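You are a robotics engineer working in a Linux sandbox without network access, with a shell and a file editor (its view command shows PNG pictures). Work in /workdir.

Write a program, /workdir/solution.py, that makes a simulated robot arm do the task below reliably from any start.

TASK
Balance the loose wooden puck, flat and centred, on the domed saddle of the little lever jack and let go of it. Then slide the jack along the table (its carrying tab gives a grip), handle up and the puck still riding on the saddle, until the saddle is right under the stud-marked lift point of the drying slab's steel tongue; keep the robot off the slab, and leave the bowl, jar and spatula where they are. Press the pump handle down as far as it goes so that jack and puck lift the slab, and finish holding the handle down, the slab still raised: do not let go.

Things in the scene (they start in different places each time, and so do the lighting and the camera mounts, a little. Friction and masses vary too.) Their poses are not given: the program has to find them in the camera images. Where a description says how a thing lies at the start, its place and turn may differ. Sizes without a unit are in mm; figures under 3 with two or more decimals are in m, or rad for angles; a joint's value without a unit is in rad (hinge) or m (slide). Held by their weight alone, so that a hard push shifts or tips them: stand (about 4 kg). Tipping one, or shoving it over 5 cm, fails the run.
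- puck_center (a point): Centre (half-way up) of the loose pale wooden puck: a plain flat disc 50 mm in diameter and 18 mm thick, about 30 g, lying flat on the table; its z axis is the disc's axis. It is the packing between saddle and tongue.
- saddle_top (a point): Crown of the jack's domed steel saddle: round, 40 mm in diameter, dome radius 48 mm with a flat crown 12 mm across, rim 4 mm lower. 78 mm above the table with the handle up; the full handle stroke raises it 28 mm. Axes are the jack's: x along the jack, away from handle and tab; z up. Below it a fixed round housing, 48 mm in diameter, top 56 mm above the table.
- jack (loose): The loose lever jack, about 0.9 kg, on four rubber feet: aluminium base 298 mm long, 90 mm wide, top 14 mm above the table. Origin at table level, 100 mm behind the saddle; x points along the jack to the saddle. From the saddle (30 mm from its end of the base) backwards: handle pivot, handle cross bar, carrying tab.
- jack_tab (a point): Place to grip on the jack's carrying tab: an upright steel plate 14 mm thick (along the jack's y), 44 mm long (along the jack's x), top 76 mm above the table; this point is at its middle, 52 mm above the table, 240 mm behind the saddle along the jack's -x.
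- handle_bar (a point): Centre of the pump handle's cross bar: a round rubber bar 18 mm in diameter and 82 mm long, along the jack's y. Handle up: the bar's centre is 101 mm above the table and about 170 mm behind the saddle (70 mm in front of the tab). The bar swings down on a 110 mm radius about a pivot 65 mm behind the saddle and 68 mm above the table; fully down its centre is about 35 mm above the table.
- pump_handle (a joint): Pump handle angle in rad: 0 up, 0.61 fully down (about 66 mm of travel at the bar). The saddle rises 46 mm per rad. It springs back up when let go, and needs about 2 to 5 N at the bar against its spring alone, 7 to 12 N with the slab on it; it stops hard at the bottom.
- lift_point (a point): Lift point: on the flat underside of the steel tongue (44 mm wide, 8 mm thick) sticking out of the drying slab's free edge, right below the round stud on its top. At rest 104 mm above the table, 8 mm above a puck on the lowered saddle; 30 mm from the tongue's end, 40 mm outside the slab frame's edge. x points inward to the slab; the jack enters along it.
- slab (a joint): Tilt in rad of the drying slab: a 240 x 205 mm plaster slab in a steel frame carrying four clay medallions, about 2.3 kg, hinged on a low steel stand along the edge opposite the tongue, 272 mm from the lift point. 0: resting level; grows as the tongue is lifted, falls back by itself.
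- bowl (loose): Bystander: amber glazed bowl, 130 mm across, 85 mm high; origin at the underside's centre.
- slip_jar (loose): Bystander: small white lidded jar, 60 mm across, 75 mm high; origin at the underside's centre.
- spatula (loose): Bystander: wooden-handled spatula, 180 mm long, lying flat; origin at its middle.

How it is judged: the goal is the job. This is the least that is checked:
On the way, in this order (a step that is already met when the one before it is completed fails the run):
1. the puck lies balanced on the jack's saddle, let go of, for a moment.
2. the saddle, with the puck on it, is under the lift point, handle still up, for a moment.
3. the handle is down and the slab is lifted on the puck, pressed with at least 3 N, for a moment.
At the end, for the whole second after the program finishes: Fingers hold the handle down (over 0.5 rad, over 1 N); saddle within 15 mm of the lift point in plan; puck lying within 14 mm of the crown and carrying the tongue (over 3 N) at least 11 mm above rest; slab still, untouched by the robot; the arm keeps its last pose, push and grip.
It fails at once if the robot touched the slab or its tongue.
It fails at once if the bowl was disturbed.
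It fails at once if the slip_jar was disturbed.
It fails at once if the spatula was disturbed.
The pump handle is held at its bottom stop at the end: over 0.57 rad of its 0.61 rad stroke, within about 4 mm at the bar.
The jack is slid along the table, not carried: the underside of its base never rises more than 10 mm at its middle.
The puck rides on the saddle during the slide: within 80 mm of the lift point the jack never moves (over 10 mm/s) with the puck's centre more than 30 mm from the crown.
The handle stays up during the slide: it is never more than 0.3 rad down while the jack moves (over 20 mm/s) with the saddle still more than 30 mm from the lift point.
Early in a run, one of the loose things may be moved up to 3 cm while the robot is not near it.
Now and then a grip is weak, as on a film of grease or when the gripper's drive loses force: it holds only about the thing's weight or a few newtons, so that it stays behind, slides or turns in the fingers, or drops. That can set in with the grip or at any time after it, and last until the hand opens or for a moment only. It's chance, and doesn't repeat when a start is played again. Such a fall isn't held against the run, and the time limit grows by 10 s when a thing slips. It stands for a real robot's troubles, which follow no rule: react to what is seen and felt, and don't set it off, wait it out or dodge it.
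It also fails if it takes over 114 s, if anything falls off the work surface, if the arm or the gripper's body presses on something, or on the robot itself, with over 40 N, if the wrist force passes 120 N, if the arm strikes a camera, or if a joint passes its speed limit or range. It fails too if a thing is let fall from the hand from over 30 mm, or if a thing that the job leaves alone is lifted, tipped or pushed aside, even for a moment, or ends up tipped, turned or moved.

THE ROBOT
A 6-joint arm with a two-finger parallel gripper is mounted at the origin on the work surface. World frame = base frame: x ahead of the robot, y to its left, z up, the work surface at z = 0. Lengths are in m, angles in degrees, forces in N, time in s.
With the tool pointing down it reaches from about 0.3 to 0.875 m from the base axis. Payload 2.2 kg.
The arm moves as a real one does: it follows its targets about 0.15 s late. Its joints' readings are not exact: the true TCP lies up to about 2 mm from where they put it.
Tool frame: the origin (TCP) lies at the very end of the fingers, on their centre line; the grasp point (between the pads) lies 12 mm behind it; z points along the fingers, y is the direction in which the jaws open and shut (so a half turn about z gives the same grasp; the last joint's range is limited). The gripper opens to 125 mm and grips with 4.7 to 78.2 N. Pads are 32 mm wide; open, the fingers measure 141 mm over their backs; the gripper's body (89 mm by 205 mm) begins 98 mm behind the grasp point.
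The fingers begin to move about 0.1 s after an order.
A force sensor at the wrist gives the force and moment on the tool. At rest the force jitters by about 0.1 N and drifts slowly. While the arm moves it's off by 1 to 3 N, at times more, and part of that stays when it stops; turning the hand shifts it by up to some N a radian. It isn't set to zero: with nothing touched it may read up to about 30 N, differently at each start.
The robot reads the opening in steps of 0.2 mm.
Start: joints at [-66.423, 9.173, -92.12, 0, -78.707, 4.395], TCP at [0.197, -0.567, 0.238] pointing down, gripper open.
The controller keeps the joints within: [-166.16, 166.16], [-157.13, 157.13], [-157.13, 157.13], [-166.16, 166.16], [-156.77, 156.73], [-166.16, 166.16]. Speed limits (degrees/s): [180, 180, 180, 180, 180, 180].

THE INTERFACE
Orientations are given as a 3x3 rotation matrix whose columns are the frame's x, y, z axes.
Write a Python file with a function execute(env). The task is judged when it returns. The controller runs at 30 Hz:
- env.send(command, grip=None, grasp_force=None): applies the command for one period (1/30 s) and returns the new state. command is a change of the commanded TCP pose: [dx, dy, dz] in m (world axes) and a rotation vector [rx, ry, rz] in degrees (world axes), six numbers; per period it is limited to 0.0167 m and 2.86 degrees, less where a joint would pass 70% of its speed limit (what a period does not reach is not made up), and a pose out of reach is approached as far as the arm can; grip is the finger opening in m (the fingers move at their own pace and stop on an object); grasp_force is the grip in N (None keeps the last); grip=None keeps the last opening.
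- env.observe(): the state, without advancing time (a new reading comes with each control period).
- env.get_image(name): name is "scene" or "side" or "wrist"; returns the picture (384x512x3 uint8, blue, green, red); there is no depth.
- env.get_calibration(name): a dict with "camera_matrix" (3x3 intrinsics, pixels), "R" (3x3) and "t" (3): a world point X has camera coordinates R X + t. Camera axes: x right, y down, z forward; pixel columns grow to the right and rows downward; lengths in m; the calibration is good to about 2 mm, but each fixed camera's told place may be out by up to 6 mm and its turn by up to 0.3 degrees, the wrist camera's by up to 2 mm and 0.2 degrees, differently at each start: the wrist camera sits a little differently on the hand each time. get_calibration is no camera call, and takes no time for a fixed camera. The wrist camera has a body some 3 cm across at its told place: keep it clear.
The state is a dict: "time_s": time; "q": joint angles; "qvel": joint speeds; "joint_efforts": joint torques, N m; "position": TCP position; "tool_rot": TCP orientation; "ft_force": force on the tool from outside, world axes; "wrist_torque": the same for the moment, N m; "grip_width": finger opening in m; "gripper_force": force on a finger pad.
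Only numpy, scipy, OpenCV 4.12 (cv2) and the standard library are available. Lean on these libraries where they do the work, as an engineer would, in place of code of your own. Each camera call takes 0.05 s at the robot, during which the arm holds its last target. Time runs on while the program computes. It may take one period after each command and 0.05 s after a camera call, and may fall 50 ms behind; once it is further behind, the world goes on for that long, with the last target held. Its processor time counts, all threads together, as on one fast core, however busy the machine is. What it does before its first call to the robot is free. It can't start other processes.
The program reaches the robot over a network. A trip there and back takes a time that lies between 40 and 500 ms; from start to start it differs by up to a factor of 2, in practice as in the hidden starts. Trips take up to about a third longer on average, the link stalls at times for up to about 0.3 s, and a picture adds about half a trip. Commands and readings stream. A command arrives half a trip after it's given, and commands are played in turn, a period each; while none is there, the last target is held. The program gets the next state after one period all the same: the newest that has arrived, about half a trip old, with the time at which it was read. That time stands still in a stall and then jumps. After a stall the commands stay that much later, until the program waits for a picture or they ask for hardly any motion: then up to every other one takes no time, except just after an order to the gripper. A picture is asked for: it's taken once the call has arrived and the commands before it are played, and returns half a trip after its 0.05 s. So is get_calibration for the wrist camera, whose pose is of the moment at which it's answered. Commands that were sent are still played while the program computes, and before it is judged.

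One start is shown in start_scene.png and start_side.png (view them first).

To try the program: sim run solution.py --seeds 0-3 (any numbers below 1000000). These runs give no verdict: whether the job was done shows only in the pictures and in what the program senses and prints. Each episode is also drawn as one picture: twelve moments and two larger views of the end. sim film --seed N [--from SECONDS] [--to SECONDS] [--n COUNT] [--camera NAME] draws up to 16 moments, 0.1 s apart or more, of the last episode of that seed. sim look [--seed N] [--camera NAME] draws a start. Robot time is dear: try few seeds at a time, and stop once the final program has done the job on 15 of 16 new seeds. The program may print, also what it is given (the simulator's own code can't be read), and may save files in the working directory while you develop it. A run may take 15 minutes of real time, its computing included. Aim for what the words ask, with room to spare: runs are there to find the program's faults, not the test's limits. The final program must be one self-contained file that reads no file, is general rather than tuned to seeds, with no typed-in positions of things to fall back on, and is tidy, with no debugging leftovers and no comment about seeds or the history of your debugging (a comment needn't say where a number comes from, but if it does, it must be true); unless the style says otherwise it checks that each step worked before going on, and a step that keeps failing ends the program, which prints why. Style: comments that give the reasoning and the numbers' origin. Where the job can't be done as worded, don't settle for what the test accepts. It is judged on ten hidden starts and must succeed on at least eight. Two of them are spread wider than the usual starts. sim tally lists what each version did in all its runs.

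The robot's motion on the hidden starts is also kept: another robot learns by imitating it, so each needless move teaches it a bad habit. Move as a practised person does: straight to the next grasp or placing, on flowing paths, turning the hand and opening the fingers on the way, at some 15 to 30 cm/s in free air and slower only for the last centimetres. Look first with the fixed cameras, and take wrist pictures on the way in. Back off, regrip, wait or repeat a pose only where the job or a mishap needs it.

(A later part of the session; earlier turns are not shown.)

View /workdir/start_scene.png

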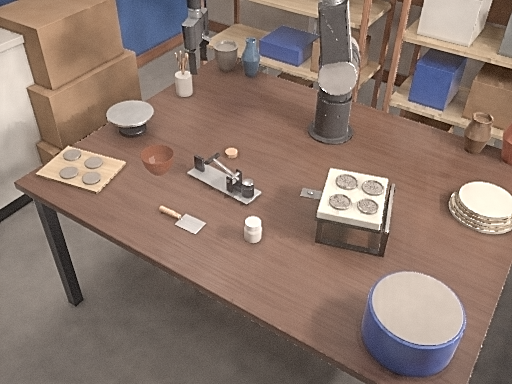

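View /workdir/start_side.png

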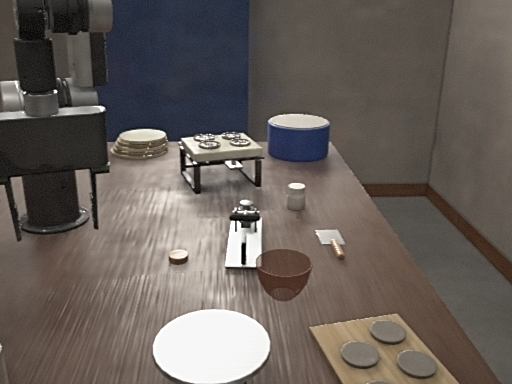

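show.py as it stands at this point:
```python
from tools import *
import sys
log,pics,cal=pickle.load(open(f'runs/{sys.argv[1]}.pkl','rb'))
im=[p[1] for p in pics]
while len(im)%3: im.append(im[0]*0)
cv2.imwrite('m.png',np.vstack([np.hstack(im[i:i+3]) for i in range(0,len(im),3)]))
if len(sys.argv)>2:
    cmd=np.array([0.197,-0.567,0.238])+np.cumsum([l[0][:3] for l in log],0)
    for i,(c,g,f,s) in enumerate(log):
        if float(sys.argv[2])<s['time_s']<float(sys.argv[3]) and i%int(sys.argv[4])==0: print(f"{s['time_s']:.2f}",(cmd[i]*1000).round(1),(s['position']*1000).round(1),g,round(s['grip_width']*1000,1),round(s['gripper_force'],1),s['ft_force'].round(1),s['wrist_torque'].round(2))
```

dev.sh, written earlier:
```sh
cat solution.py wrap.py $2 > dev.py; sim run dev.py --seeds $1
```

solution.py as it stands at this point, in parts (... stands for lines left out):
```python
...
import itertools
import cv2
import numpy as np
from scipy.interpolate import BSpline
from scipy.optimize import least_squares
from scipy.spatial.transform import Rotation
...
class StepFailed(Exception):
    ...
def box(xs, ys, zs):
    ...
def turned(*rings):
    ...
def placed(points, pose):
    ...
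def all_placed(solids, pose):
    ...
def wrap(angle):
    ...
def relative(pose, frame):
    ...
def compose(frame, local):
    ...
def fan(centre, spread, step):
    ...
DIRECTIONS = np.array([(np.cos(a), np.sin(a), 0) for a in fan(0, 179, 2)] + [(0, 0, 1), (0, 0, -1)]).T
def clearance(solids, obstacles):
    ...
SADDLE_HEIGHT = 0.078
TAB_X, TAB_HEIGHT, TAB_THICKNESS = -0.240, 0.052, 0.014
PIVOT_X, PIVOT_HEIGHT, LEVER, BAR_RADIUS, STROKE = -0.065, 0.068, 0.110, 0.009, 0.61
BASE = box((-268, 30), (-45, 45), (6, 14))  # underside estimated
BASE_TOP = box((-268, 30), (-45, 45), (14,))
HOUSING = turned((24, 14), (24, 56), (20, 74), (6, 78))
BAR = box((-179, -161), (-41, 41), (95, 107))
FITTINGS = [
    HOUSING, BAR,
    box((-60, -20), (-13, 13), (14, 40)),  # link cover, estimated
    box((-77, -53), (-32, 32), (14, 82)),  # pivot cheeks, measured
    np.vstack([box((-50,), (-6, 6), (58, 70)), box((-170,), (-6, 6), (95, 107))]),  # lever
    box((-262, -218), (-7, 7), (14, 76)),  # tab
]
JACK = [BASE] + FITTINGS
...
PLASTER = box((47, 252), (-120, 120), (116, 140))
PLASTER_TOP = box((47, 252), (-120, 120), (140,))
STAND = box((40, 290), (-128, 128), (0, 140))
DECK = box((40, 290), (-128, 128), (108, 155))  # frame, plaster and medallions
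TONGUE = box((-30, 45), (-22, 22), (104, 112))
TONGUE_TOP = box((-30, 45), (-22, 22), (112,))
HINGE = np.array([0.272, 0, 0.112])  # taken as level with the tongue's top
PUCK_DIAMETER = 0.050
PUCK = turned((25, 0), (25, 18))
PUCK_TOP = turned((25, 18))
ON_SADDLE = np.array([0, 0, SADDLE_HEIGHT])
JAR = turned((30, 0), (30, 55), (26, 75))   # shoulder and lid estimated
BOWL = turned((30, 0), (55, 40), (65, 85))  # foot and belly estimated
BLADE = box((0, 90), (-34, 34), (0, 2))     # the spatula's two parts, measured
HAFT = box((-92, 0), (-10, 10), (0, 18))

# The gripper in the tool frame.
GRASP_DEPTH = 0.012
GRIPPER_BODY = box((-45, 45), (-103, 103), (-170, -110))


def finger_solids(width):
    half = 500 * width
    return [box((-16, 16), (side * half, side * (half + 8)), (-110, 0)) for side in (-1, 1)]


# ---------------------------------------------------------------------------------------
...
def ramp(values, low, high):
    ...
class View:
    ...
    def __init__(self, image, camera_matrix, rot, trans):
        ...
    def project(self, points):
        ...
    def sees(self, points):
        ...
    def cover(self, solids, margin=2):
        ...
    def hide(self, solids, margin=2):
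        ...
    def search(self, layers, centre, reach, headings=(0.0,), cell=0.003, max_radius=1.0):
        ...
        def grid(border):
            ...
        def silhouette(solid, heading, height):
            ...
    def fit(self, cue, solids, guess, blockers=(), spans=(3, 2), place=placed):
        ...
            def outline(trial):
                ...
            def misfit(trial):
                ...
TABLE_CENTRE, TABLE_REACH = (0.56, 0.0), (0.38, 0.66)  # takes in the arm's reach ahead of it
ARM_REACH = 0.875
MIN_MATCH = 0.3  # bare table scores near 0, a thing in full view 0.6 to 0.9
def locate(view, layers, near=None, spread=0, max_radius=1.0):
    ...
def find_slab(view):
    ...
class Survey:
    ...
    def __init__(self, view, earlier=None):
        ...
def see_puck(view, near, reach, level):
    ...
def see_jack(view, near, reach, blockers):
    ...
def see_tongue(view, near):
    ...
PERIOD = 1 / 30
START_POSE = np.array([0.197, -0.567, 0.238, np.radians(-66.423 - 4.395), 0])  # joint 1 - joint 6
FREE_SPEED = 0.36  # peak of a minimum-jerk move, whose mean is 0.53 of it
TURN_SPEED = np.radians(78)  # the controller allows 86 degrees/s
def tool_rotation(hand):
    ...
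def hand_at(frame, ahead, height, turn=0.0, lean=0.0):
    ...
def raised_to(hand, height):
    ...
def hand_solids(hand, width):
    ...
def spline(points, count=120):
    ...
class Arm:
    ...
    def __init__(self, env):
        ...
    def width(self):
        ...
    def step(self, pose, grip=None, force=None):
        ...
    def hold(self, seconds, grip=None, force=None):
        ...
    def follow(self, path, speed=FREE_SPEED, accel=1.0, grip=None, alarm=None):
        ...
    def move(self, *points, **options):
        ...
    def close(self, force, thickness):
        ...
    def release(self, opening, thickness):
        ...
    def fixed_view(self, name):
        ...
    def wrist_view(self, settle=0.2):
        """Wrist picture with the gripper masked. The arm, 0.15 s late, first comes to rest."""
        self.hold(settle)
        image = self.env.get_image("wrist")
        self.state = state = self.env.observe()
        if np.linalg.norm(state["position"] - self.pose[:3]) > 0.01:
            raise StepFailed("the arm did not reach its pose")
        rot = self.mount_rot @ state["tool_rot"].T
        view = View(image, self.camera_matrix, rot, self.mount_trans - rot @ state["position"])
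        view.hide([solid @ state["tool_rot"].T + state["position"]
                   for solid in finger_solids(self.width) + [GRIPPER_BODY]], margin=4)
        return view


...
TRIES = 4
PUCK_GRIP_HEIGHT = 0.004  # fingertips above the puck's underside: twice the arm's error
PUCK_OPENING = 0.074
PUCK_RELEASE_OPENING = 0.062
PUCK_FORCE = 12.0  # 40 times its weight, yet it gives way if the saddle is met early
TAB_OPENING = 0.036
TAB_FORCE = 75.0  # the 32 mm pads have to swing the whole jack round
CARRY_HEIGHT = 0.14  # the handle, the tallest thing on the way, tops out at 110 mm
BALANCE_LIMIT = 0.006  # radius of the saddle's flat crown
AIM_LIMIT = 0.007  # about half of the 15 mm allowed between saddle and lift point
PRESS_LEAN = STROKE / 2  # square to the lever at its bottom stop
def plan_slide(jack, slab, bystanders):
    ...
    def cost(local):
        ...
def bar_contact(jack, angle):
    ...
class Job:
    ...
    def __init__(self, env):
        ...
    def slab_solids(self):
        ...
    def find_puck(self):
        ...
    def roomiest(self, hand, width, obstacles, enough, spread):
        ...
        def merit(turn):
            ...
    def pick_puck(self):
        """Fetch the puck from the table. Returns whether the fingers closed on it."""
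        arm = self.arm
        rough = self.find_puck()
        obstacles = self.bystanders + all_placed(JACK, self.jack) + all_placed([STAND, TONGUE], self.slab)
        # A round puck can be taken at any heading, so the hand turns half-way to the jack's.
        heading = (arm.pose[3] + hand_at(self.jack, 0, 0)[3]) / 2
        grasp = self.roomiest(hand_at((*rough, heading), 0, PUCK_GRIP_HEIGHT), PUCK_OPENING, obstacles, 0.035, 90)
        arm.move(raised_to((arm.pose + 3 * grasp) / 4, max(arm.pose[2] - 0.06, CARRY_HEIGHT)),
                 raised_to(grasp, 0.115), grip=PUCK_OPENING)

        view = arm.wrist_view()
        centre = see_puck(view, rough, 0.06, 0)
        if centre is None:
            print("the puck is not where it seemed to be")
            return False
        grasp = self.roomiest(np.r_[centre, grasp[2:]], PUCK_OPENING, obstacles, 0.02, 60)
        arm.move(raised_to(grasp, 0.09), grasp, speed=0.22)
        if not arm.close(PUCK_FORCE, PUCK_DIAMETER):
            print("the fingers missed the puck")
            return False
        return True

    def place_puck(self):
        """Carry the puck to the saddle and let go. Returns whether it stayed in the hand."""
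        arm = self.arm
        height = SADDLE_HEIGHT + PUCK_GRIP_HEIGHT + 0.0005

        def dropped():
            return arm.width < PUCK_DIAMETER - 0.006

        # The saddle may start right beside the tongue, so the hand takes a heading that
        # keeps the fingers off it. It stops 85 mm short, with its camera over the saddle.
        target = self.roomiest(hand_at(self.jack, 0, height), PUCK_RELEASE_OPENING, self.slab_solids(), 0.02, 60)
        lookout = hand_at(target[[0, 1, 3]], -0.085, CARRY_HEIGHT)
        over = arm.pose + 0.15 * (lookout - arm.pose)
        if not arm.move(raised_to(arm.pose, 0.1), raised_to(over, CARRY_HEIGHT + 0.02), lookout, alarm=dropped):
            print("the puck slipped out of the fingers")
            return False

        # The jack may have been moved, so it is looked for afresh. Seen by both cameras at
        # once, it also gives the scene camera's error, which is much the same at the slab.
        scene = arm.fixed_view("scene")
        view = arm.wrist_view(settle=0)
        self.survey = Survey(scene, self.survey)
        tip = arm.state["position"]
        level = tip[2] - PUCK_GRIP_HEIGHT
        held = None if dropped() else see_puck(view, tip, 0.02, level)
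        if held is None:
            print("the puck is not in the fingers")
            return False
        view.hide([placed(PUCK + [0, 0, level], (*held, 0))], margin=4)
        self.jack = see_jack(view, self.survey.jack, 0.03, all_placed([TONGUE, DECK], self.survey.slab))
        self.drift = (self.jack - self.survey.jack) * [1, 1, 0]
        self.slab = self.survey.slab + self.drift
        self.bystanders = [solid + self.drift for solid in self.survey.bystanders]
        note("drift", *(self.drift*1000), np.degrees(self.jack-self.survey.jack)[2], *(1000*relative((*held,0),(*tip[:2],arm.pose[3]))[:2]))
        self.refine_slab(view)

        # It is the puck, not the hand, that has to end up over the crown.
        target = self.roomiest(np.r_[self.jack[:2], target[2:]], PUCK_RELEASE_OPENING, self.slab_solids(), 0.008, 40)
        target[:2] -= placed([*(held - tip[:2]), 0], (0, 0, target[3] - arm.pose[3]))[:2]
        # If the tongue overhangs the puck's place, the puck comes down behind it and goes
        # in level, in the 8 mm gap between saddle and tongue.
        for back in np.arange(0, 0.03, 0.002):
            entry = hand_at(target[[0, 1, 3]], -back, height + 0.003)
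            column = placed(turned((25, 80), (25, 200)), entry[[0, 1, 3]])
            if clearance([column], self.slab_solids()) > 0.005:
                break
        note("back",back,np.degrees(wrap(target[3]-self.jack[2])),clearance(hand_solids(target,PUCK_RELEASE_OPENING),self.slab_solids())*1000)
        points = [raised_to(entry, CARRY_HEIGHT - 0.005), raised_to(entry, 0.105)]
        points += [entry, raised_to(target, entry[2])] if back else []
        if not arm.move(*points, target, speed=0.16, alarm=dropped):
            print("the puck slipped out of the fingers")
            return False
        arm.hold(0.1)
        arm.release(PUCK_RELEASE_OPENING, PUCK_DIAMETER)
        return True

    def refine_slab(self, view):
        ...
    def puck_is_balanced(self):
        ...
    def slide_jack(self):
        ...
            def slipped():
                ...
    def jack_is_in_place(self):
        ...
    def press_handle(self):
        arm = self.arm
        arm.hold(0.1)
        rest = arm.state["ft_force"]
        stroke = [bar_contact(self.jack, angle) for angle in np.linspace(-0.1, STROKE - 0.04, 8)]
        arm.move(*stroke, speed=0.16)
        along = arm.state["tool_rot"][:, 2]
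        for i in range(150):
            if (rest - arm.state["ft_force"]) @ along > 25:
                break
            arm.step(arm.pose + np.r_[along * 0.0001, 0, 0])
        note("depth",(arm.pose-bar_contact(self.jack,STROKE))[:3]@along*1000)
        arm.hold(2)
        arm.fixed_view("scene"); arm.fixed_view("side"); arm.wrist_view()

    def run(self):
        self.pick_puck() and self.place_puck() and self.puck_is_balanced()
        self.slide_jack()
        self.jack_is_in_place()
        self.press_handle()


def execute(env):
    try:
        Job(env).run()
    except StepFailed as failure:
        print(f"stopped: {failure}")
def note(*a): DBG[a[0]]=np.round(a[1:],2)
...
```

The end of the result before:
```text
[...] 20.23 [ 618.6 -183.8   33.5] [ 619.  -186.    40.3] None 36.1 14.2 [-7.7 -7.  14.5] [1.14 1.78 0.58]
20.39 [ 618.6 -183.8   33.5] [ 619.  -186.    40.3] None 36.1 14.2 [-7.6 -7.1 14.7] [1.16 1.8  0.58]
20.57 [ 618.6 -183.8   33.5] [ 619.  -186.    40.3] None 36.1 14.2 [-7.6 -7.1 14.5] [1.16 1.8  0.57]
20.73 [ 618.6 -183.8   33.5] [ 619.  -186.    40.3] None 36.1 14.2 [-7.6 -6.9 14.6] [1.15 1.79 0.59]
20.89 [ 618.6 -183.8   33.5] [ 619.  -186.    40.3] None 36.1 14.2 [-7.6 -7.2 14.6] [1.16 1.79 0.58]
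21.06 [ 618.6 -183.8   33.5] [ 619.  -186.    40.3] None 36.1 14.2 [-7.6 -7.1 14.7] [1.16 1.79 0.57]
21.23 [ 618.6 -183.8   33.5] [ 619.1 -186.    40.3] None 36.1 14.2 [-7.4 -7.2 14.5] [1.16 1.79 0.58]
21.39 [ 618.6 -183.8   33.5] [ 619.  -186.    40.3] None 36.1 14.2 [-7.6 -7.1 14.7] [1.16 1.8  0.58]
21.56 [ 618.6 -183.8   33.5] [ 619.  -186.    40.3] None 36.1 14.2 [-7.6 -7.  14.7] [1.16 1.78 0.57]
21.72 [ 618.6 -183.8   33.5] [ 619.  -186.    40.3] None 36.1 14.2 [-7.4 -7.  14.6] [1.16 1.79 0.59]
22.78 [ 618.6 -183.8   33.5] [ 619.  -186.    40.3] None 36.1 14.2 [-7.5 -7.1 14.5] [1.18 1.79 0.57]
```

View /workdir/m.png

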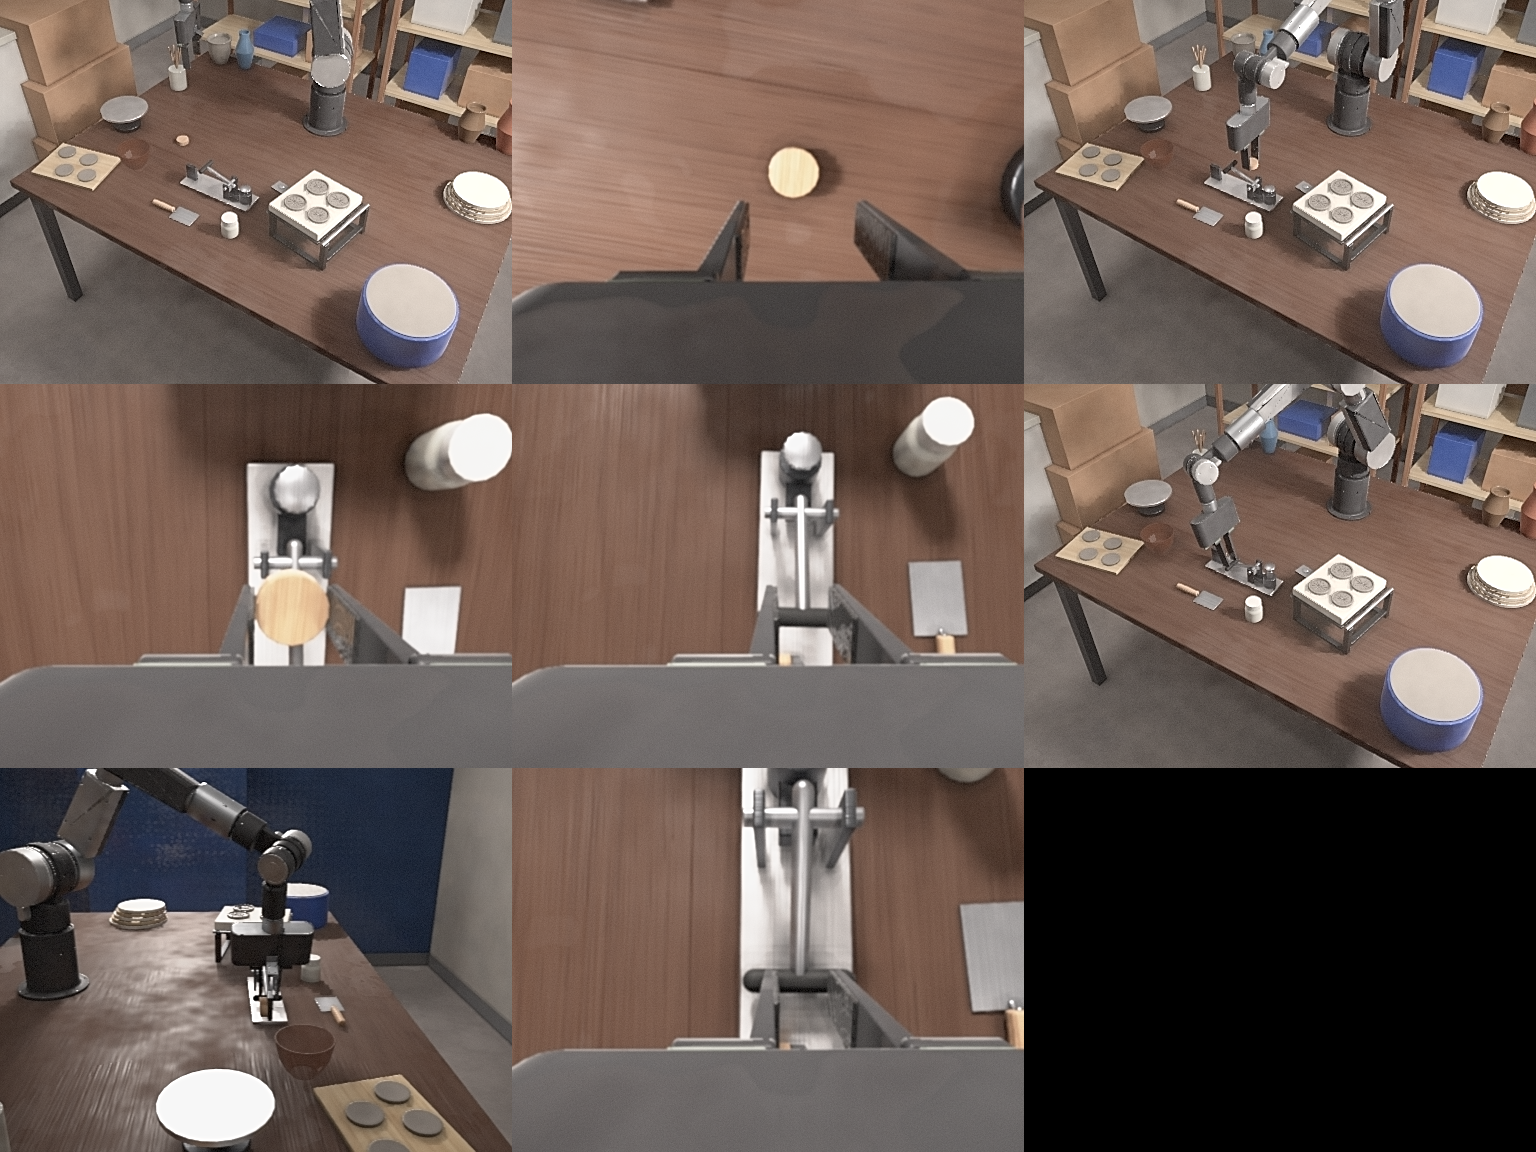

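```bash
cd /workdir; python3 - <<'E'
s=open('solution.py').read()
s=s.replace('''GRIPPER_BODY = box((-45, 45), (-103, 103), (-170, -110))
''','''GRIPPER_BODY = box((-45, 45), (-103, 103), (-170, -110))
BODY_IN_VIEW = box((-45, 17), (-103, 103), (-110,))  # what it covers in wrist pictures, measured
''')
s=s.replace("finger_solids(self.width) + [GRIPPER_BODY]], margin=4)","finger_solids(self.width) + [BODY_IN_VIEW]], margin=3)")
s=s.replace('''            print("the fingers missed the puck")
            return False
''','''            print("the fingers missed the puck")
            return False
        self.grip_height = arm.state["position"][2]
''')
s=s.replace("height = SADDLE_HEIGHT + PUCK_GRIP_HEIGHT + 0.0005","height = SADDLE_HEIGHT + self.grip_height - 0.001")
s=s.replace("level = tip[2] - PUCK_GRIP_HEIGHT","level = tip[2] - self.grip_height")
a=s.index("        arm.hold(0.1)\n        rest"); b=s.index("def execute")
s=s[:a]+'''        rest = arm.state["ft_force"]
        stroke = [bar_contact(self.jack, angle) for angle in np.linspace(-0.1, STROKE + 0.007 / LEVER, 8)]
        arm.move(*stroke, speed=0.16)
        arm.hold(1.5)
        note("press",(rest - arm.state["ft_force"]) @ arm.state["tool_rot"][:, 2])
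        arm.fixed_view("scene"); arm.fixed_view("side"); arm.wrist_view()

    def run(self):
        if self.pick_puck() and self.place_puck() and self.puck_is_balanced():
            self.slide_jack()
            self.jack_is_in_place()
            self.press_handle()


'''+s[b:]
open('solution.py','w').write(s)
E
bash dev.sh 0; python3 show.py 2891532 8 25 3
```

View /workdir/m.png

```text
seed 0: ran (24.41 s, 0.21 s of it while the program computed)
  peaks (forces smoothed over 0.04 s; joint_speed as a share of its limit): {'wrist_N': 6.31, 'joint_speed': 0.29}
  printed:
      pic scene 0.5583
      # slab [0.82 2.13 0.93]
      # jack [0.8 1. ]
      # spatula [0.64]
      # jar [0.92]
      # bowl [0.65]
      pic wrist 3.2917
      # puck [ 0.94  0.81 -0.91 -1.54]
      pic scene 7.8167
      pic wrist 8.225
      # jack [0.78 1.  ]
      # spatula [0.63]
      # jar [0.92]
      # bowl [0.6]
      # puck [ 0.65  0.49  2.08 -1.08]
      # wjack [ 0.36  1.    0.24 -0.74]
      # drift [12.24 -3.74  0.    0.18  0.9  -2.09]
      # back [ 0.   -0.19 74.52]
      pic wrist 11.9417
      # wjack [ 0.52  1.   -0.09 -0.67]
      # puck [ 0.94  0.85 -0.79  1.16]
      # balance [-0.83  0.8 ]
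      pic wrist 18.175
      # wjack [ 0.6   0.62 -0.73  0.67]
      # slide_err [61.71  0.24  0.14]
      # tongue [ 0.89  1.84 -5.58  0.24]
      # final_err [59.87  5.83  0.14]
      # press [0.22]
      pic scene 21.9083
      pic side 22.35
      pic wrist 22.9833
    tag 2891532
seed 0 drawn, picture: /workdir/pics/film_28_0.png
1 run
8.43 [609.8 -93.8 140. ] [609.9 -93.8 140.5] None 49.6 12.0 [ -1.   -5.6 -13.2] [-0.17 -0.06  0.06]
8.53 [610.  -91.6 139.8] [609.9 -93.8 140.5] None 49.6 12.0 [ -1.1  -5.4 -13. ] [-0.16 -0.06  0.06]
8.62 [610.6 -86.4 139.5] [609.9 -93.8 140.5] None 49.6 12.0 [ -1.   -5.6 -13.1] [-0.17 -0.07  0.06]
8.73 [611.6 -77.9 138.8] [609.9 -93.7 140.5] None 49.6 12.0 [ -0.8  -5.6 -12.9] [-0.18 -0.06  0.06]
8.82 [612.9 -66.3 137.7] [610.  -93.2 140.5] None 49.6 12.0 [ -1.2  -5.7 -13.6] [-0.19 -0.05  0.05]
8.93 [614.5 -52.3 136. ] [610.6 -90.6 140.5] None 49.6 12.0 [ -1.6  -6.1 -12.7] [-0.2  -0.06  0.06]
9.03 [616.3 -37.1 133.3] [611.7 -85.1 140.4] None 49.6 12.0 [ -1.3  -6.9 -11.8] [-0.24 -0.05  0.06]
9.13 [618.  -22.  128.6] [613.4 -76.3 140.4] None 49.6 12.0 [ -0.6  -6.5 -12.2] [-0.2  -0.08  0.05]
9.22 [619.  -13.7 117.6] [614.4 -65.6 139.1] None 49.6 12.0 [ -1.5  -6.2 -14. ] [-0.2  -0.05  0.06]
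9.33 [619.  -13.7 104.6] [615.5 -50.5 136.6] None 49.6 12.0 [ -0.5  -6.  -13.6] [-0.18 -0.06  0.06]
9.43 [619.  -13.7  94.4] [617.2 -35.4 133.5] None 49.6 12.0 [ -1.   -4.9 -11.8] [-0.16 -0.05  0.06]
9.53 [619.  -13.7  87.5] [619.1 -22.  128.7] None 49.6 12.0 [ -1.1  -4.1 -12.5] [-0.05 -0.07  0.07]
9.62 [619.  -13.7  83.9] [620.  -14.6 119.3] None 49.6 12.0 [  0.8  -4.2 -11.7] [-0.03 -0.11  0.05]
9.72 [619.  -13.7  82.8] [618.  -13.7 106.1] None 49.6 12.0 [ -2.2  -5.6 -14.8] [-0.13 -0.03  0.05]
9.83 [619.  -13.7  82.7] [618.4 -13.9  96. ] None 49.6 12.0 [ -0.9  -5.4 -13. ] [-0.17 -0.1   0.05]
9.92 [619.  -13.7  82.7] [618.8 -13.9  90.5] 0.062 49.6 12.0 [ -1.2  -5.1 -13.9] [-0.15 -0.08  0.06]
10.03 [619.  -13.7  82.7] [618.7 -13.9  85.6] 0.062 49.6 12.0 [ -1.3  -4.8 -14.5] [-0.16 -0.04  0.06]
10.12 [619.  -13.7  82.7] [619.  -13.9  84. ] 0.062 49.6 12.0 [ -1.   -5.2 -13.5] [-0.15 -0.07  0.06]
10.22 [619.  -13.7  82.7] [619.5 -13.8  83.9] 0.062 49.6 12.0 [ -1.2  -5.4 -13. ] [-0.15 -0.07  0.04]
10.32 [619.  -13.7  82.8] [619.6 -13.9  83.9] None 57.3 0.0 [ -1.1  -5.4 -12.6] [-0.16 -0.06  0.07]
10.42 [619.  -13.7  86.1] [619.5 -13.8  83.7] None 61.3 0.0 [ -1.1  -5.5 -12.5] [-0.17 -0.07  0.05]
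10.53 [619.  -13.7  98. ] [619.3 -13.6  83.5] None 61.9 0.0 [ -1.1  -5.5 -12.7] [-0.16 -0.05  0.06]
10.62 [619.  -13.7 119.4] [619.3 -13.5  83.4] None 62.1 0.0 [ -1.1  -5.5 -12.6] [-0.16 -0.06  0.05]
10.72 [619.3 -24.7 142.3] [619.3 -13.5  83.4] None 62.1 0.0 [ -1.1  -5.7 -12.8] [-0.16 -0.06  0.05]
10.82 [620.4 -55.3 149.3] [616.7 -13.6  85.1] None 62.1 0.0 [ -1.8  -6.6 -14.8] [-0.17 -0.01  0.05]
10.93 [621.4 -84.1 152.6] [615.8 -13.6  97. ] None 62.1 0.0 [ -0.9  -6.8 -15.3] [-0.17 -0.04  0.05]
11.03 [ 622.2 -106.2  154.1] [618.4 -13.5 119.6] None 62.1 0.0 [ -0.9  -5.6 -12. ] [-0.05 -0.03  0.06]
11.13 [ 622.7 -118.8  154.8] [622.8 -26.6 142.3] None 62.1 0.0 [-1.  -3.9 -9.8] [ 0.07 -0.11  0.06]
11.23 [ 622.8 -122.6  155. ] [622.8 -52.7 150. ] None 62.1 0.0 [ -1.6  -3.5 -12.3] [-0.11 -0.07  0.06]
11.33 [ 622.8 -122.8  155. ] [623.1 -79.9 154.1] None 62.1 0.0 [ -2.1  -7.  -12.5] [-0.28 -0.07  0.05]
11.43 [ 622.8 -122.8  155. ] [ 623.4 -101.8  155.8] None 62.1 0.0 [ -0.8  -7.8 -14.3] [-0.29 -0.07  0.06]
11.97 [ 622.8 -122.8  155. ] [ 623.1 -121.4  155.5] 0.036 62.1 0.0 [ -0.9  -5.4 -12.9] [-0.16 -0.06  0.05]
12.07 [ 622.8 -124.4  155. ] [ 623.  -121.8  155.5] 0.036 62.1 0.0 [ -0.9  -5.3 -12.9] [-0.15 -0.07  0.05]
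12.17 [ 622.9 -130.7  155. ] [ 623.  -122.1  155.5] 0.036 62.1 0.0 [ -1.   -5.5 -13. ] [-0.15 -0.07  0.06]
12.27 [ 623.1 -143.1  154.8] [ 623.  -122.2  155.5] 0.036 62.1 0.0 [ -1.1  -5.6 -12.9] [-0.14 -0.07  0.05]
12.36 [ 623.3 -161.9  154.1] [ 623.  -122.5  155.5] 0.036 50.8 0.0 [ -0.8  -5.  -13.2] [-0.14 -0.06  0.06]
12.47 [ 623.6 -186.3  152.4] [ 623.1 -124.8  155.5] 0.036 37.6 0.0 [ -1.5  -3.9 -12.6] [-0.07 -0.07  0.06]
12.57 [ 624.  -214.2  148.4] [ 623.3 -132.6  155.5] 0.036 36.2 0.0 [ -1.   -3.7 -12.9] [-0.07 -0.07  0.05]
12.66 [ 624.3 -242.3  138.7] [ 623.4 -142.   155.3] 0.036 36.1 0.0 [ -1.2  -5.  -12.4] [-0.09 -0.05  0.05]
12.78 [ 624.5 -253.4  114. ] [ 623.9 -162.4  154.6] 0.036 36.1 0.0 [ -1.2  -4.3 -13.5] [-0.07 -0.07  0.06]
12.87 [ 624.5 -253.4   87.9] [ 624.3 -184.1  153. ] 0.036 36.1 0.0 [ -1.7  -4.8 -12.6] [-0.1  -0.05  0.06]
12.97 [ 624.5 -253.4   66.8] [ 624.2 -211.2  149. ] 0.036 36.1 0.0 [ -0.2  -5.6 -10.5] [-0.15 -0.05  0.06]
13.06 [ 624.5 -253.4   51.9] [ 625.1 -236.8  140.5] 0.036 36.1 0.0 [-0.9 -7.1 -9.9] [-0.35 -0.09  0.05]
13.17 [ 624.5 -253.4   43.4] [ 625.1 -253.   117.6] 0.036 36.1 0.0 [ -1.5  -7.6 -11.5] [-0.34 -0.04  0.05]
13.26 [ 624.5 -253.4   40.3] [ 624.5 -254.8   94.4] 0.036 36.1 0.0 [ -1.3  -4.9 -13.1] [-0.18 -0.07  0.05]
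13.36 [ 624.5 -253.4   40. ] [ 623.7 -254.9   72.3] 0.036 36.1 0.0 [ -0.1  -5.9 -14.3] [-0.16 -0.05  0.06]
13.46 [ 624.5 -253.4   40. ] [ 623.5 -254.7   56. ] 0.0 36.1 0.0 [ -1.1  -5.  -12.7] [-0.16 -0.07  0.06]
13.57 [ 624.5 -253.4   40. ] [ 623.7 -254.6   46. ] 0.0 36.1 0.0 [ -1.5  -5.1 -14. ] [-0.15 -0.06  0.05]
13.67 [ 624.5 -253.4   40. ] [ 624.2 -254.7   42.6] 0.0 36.1 0.0 [ -1.   -5.7 -13.3] [-0.17 -0.05  0.05]
13.77 [ 624.5 -253.4   40. ] [ 625.  -254.5   42.1] 0.0 34.1 0.0 [ -1.1  -5.6 -12.4] [-0.16 -0.07  0.04]
13.87 [ 624.5 -253.4   40. ] [ 624.7 -254.1   42. ] 0.0 13.8 75.3 [-3.3 -5.1 -4.9] [-0.2   0.59  0.26]
13.97 [ 624.3 -253.3   40. ] [ 624.7 -254.    41.9] None 13.8 75.0 [-3.3 -6.5 -9.1] [-0.4   0.44  0.19]
14.07 [ 623.3 -252.8   40. ] [ 624.7 -254.1   41.9] None 13.8 56.2 [-3.3 -6.4 -7.1] [-0.41  0.52  0.2 ]
14.16 [ 620.8 -251.4   40. ] [ 624.7 -253.3   40.7] None 14.0 17.7 [ -2.2  -5.4 -11.4] [-0.25  0.17  0.26]
14.28 [ 616.4 -248.9   40. ] [ 624.7 -253.    40.3] None 14.0 17.3 [ -2.1  -5.9 -11.3] [-0.25  0.14  0.28]
14.36 [ 610.1 -245.4   40. ] [ 624.7 -252.9   40.2] None 14.0 17.3 [ -1.7  -6.  -11. ] [-0.25  0.03  0.3 ]
14.47 [ 601.7 -240.6   40. ] [ 624.6 -252.5   39.7] None 14.0 17.3 [  1.8  -7.2 -13.3] [-0.54 -0.6   0.39]
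14.57 [ 591.5 -234.7   40. ] [ 621.9 -251.3   39.8] None 14.0 17.3 [  2.1  -7.6 -13.5] [-0.57 -0.78  0.12]
14.67 [ 579.9 -227.9   40. ] [ 617.9 -249.4   40.2] None 13.8 75.0 [  1.1 -10.5 -14.7] [-1.27 -0.58 -0.39]
14.78 [ 567.1 -220.2   40. ] [ 610.5 -245.7   40.2] None 13.8 75.0 [  2.7  -8.1 -15.2] [-0.85 -0.86 -0.55]
14.86 [ 553.7 -212.    40. ] [ 603.6 -241.6   40.3] None 13.8 75.0 [  1.2  -8.8 -17.4] [-1.05 -0.85 -0.6 ]
14.97 [ 540.6 -203.    40. ] [ 592.3 -235.    40.1] None 13.8 75.0 [  0.4  -7.6 -16.4] [-0.88 -0.83 -0.5 ]
15.07 [ 532.1 -190.    40. ] [ 579.8 -227.6   40.1] None 13.8 75.0 [  1.   -6.3 -17. ] [-0.83 -0.93 -0.52]
15.17 [ 528.6 -175.7   40. ] [ 568.1 -220.5   40.3] None 13.8 75.0 [ -1.   -5.7 -17.5] [-1.   -0.65 -0.49]
15.27 [ 527.8 -162.3   40. ] [ 555.1 -212.5   40.5] None 13.8 75.0 [  0.4  -6.9 -18.3] [-1.06 -0.67 -0.45]
15.38 [ 528.2 -150.8   40. ] [ 540.8 -202.3   40.5] None 13.8 75.0 [ -0.8  -9.  -17.4] [-1.29 -0.41 -0.41]
15.47 [ 529.2 -141.4   40. ] [ 532.5 -190.9   40.6] None 13.8 75.0 [ -2.4  -7.7 -17.9] [-1.3  -0.18 -0.27]
15.57 [ 530.2 -134.4   40. ] [ 527.6 -177.1   40.6] None 13.8 75.0 [ -2.3  -8.1 -17.6] [-1.25 -0.07 -0.17]
15.66 [ 531.  -129.7   40. ] [ 526.2 -164.9   40.6] None 13.8 75.0 [ -1.6  -8.  -18.1] [-1.21  0.   -0.1 ]
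15.78 [ 531.4 -127.1   40. ] [ 527.2 -151.3   40.6] None 13.8 75.0 [ -2.5  -6.7 -17.5] [-1.18  0.06 -0.02]
15.88 [ 531.6 -126.1   40. ] [ 528.7 -142.    40.5] None 13.8 75.0 [ -2.4  -7.2 -17.5] [-1.16  0.04 -0.01]
15.97 [ 531.7 -125.9   40. ] [ 529.9 -135.    40.4] None 13.8 75.0 [ -2.8  -6.9 -17.4] [-1.15  0.04 -0.02]
16.07 [ 531.7 -125.9   40. ] [ 530.8 -130.3   40.4] None 13.8 75.0 [ -2.6  -7.6 -16.8] [-1.16  0.05 -0.01]
16.17 [ 531.7 -125.9   40. ] [ 531.3 -127.8   40.4] 0.036 13.8 75.0 [ -3.1  -7.8 -17.1] [-1.19  0.06 -0.02]
16.27 [ 531.7 -125.9   40. ] [ 531.5 -126.6   40.4] 0.036 13.8 75.0 [ -3.   -8.1 -16.9] [-1.21  0.08  0.01]
16.37 [ 531.7 -125.9   40. ] [ 531.6 -126.3   40.4] 0.036 13.8 75.0 [ -3.2  -8.1 -16.9] [-1.23  0.1   0.02]
16.40 [ 531.7 -125.9   40. ] [ 531.6 -126.2   40.4] 0.036 13.8 75.0 [ -3.5  -8.1 -16.9] [-1.23  0.12  0.03]
16.57 [ 531.7 -125.9   40.5] [ 533.1 -124.6   41.3] None 29.4 0.0 [ -1.9  -4.5 -12.3] [-0.13 -0.06  0.05]
16.68 [ 531.7 -125.9   46.1] [ 532.5 -124.5   40.9] None 35.3 0.0 [ -2.6  -4.5 -13.1] [-0.16  0.02  0.05]
16.77 [ 531.7 -125.9   61. ] [ 533.  -124.7   41.3] None 35.9 0.0 [ -2.2  -5.  -12.6] [-0.17 -0.04  0.06]
16.85 [ 531.7 -125.9   85.2] [ 532.5 -124.7   41. ] None 36.1 0.0 [ -2.5  -4.5 -12.9] [-0.14  0.02  0.06]
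16.96 [ 531.7 -125.9  115.9] [ 532.9 -125.1   41.3] None 36.1 0.0 [ -2.   -4.9 -12.8] [-0.17 -0.04  0.06]
17.07 [ 534.2 -112.7  143. ] [ 530.3 -124.8   43.8] None 36.1 0.0 [ -1.8  -5.4 -13.7] [-0.18 -0.03  0.05]
17.18 [539.3 -85.5 153.1] [ 528.6 -124.6   54.8] None 36.1 0.0 [ -2.9  -4.3 -14.2] [-0.15  0.03  0.05]
17.26 [543.4 -63.9 157.6] [ 530.1 -124.9   72.5] None 36.1 0.0 [ -2.2  -5.1 -13.6] [-0.17 -0.05  0.04]
17.38 [545.8 -51.4 159.5] [ 531.  -124.8  104.7] None 36.1 0.0 [ -3.   -6.3 -14.9] [-0.29  0.04  0.05]
17.47 [546.6 -47.5 160. ] [ 534.8 -115.5  131.1] None 36.1 0.0 [ -1.1  -4.9 -11.7] [-0.27 -0.02  0.05]
17.57 [546.6 -47.3 160. ] [539.5 -95.2 148.6] None 36.1 0.0 [ -2.5  -1.4 -13.6] [-0.37  0.01  0.06]
17.67 [546.6 -47.3 160. ] [541.9 -74.3 155.5] None 36.1 0.0 [ -3.1  -3.  -14. ] [-0.49  0.04  0.06]
18.21 [546.6 -47.3 160. ] [546.6 -46.9 160.6] None 36.1 0.0 [ -2.3  -4.3 -14.7] [-0.74  0.07  0.06]
18.31 [546.7 -46.9 159.7] [546.7 -47.  160.5] None 36.1 0.0 [ -2.1  -4.4 -14.3] [-0.75  0.07  0.06]
18.41 [547.  -45.1 158.4] [546.7 -47.  160.5] None 36.1 0.0 [ -2.1  -4.3 -14.5] [-0.75  0.08  0.06]
18.50 [547.7 -41.4 155.8] [546.8 -47.1 160.5] None 36.1 0.0 [ -2.2  -4.5 -14.5] [-0.75  0.07  0.06]
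18.61 [548.9 -35.5 151.6] [546.7 -47.  160.4] None 36.1 0.0 [ -2.3  -4.4 -14.5] [-0.76  0.08  0.06]
18.72 [550.4 -27.5 145.7] [546.7 -46.9 160.3] None 36.1 0.0 [ -2.1  -4.4 -14.4] [-0.76  0.09  0.06]
18.82 [552.3 -17.7 138.4] [547.9 -45.6 159.7] None 36.1 0.0 [ -2.2  -3.5 -14.1] [-0.77  0.07  0.04]
18.92 [554.4  -6.7 129.5] [549.2 -41.5 157. ] None 36.1 0.0 [ -1.5  -4.4 -14.2] [-0.78  0.07  0.06]
19.02 [556.5   4.2 118.8] [549.7 -34.9 151.9] None 36.1 0.0 [ -2.3  -5.2 -14.9] [-0.77  0.09  0.06]
19.11 [556.    1.4 104. ] [551.  -27.3 146.3] None 36.1 0.0 [ -2.9  -5.2 -14.3] [-0.76  0.08  0.06]
19.22 [555.3  -2.4  88.8] [552.9 -16.4 138.2] None 36.1 0.0 [ -3.1  -4.2 -13.1] [-0.75  0.08  0.05]
19.32 [555.   -4.1  74.5] [555.   -5.4 129.1] None 36.1 0.0 [ -2.5  -4.8 -14.6] [-0.74  0.08  0.06]
19.42 [555.   -4.1  61.8] [556.6   3.  117.9] None 36.1 0.0 [ -1.8  -1.9 -14.3] [-0.52  0.03  0.05]
19.50 [555.2  -3.1  51.5] [556.3   1.8 105.8] None 36.1 0.0 [ -1.9  -4.6 -14.3] [-0.79  0.06  0.05]
19.62 [555.4  -1.7  43.9] [555.2  -1.   88.1] None 36.1 0.0 [ -1.9  -3.9 -15.2] [-0.77  0.08  0.06]
19.72 [555.6  -0.7  39.1] [554.9  -3.1  74. ] None 36.1 0.0 [ -3.1  -4.7 -14.7] [-0.76  0.09  0.05]
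19.81 [555.7  -0.1  36.7] [554.9  -3.5  62.7] None 36.1 0.0 [ -2.2  -4.7 -15.3] [-0.78  0.09  0.06]
19.91 [555.8   0.   36. ] [555.1  -3.3  52.7] None 36.1 0.0 [ -2.5  -4.7 -14.9] [-0.75  0.09  0.06]
20.02 [555.8   0.   36. ] [555.5  -2.5  44.8] None 36.1 0.0 [ -2.3  -4.1 -15.6] [-0.76  0.08  0.06]
20.10 [555.8   0.   36. ] [555.7  -1.4  40.8] None 36.1 0.0 [ -1.8  -4.8 -15.1] [-0.74  0.08  0.06]
20.21 [555.8   0.   36. ] [556.   -0.4  38. ] None 36.1 0.0 [ -2.4  -4.1 -14.7] [-0.75  0.08  0.06]
20.31 [555.8   0.   36. ] [556.2  -0.   37.2] None 36.1 0.0 [ -2.2  -3.9 -14.8] [-0.75  0.09  0.07]
20.41 [555.8   0.   36. ] [556.4   0.1  37. ] None 36.1 0.0 [ -2.2  -4.1 -14.4] [-0.76  0.08  0.05]
20.51 [555.8   0.   36. ] [556.3   0.2  36.9] None 36.1 0.0 [ -2.1  -4.3 -14.7] [-0.73  0.07  0.05]
20.59 [555.8   0.   36. ] [556.2   0.3  36.7] None 36.1 0.0 [ -1.7  -4.4 -14.6] [-0.74  0.07  0.06]
20.72 [555.8   0.   36. ] [556.1   0.3  36.6] None 36.1 0.0 [ -2.1  -4.3 -14.6] [-0.75  0.07  0.06]
20.80 [555.8   0.   36. ] [556.    0.3  36.5] None 36.1 0.0 [ -2.   -4.4 -14.5] [-0.75  0.07  0.04]
20.89 [555.8   0.   36. ] [556.    0.3  36.5] None 36.1 0.0 [ -2.1  -4.4 -14.6] [-0.74  0.08  0.06]
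21.02 [555.8   0.   36. ] [555.9   0.3  36.5] None 36.1 0.0 [ -2.2  -4.2 -14.4] [-0.75  0.07  0.06]
21.11 [555.8   0.   36. ] [555.9   0.3  36.4] None 36.1 0.0 [ -2.   -4.4 -14.4] [-0.75  0.08  0.06]
21.22 [555.8   0.   36. ] [555.9   0.3  36.4] None 36.1 0.0 [ -1.9  -4.3 -14.5] [-0.75  0.07  0.05]
21.31 [555.8   0.   36. ] [556.    0.3  36.5] None 36.1 0.0 [ -2.2  -4.3 -14.7] [-0.75  0.07  0.06]
21.41 [555.8   0.   36. ] [555.9   0.3  36.4] None 36.1 0.0 [ -2.3  -4.  -14.4] [-0.75  0.08  0.06]
22.38 [555.8   0.   36. ] [555.9   0.4  36.4] None 36.1 0.0 [ -1.9  -4.2 -14.5] [-0.75  0.07  0.04]
22.47 [555.8   0.   36. ] [556.    0.3  36.5] None 36.1 0.0 [ -2.1  -4.3 -14.7] [-0.75  0.07  0.05]
```

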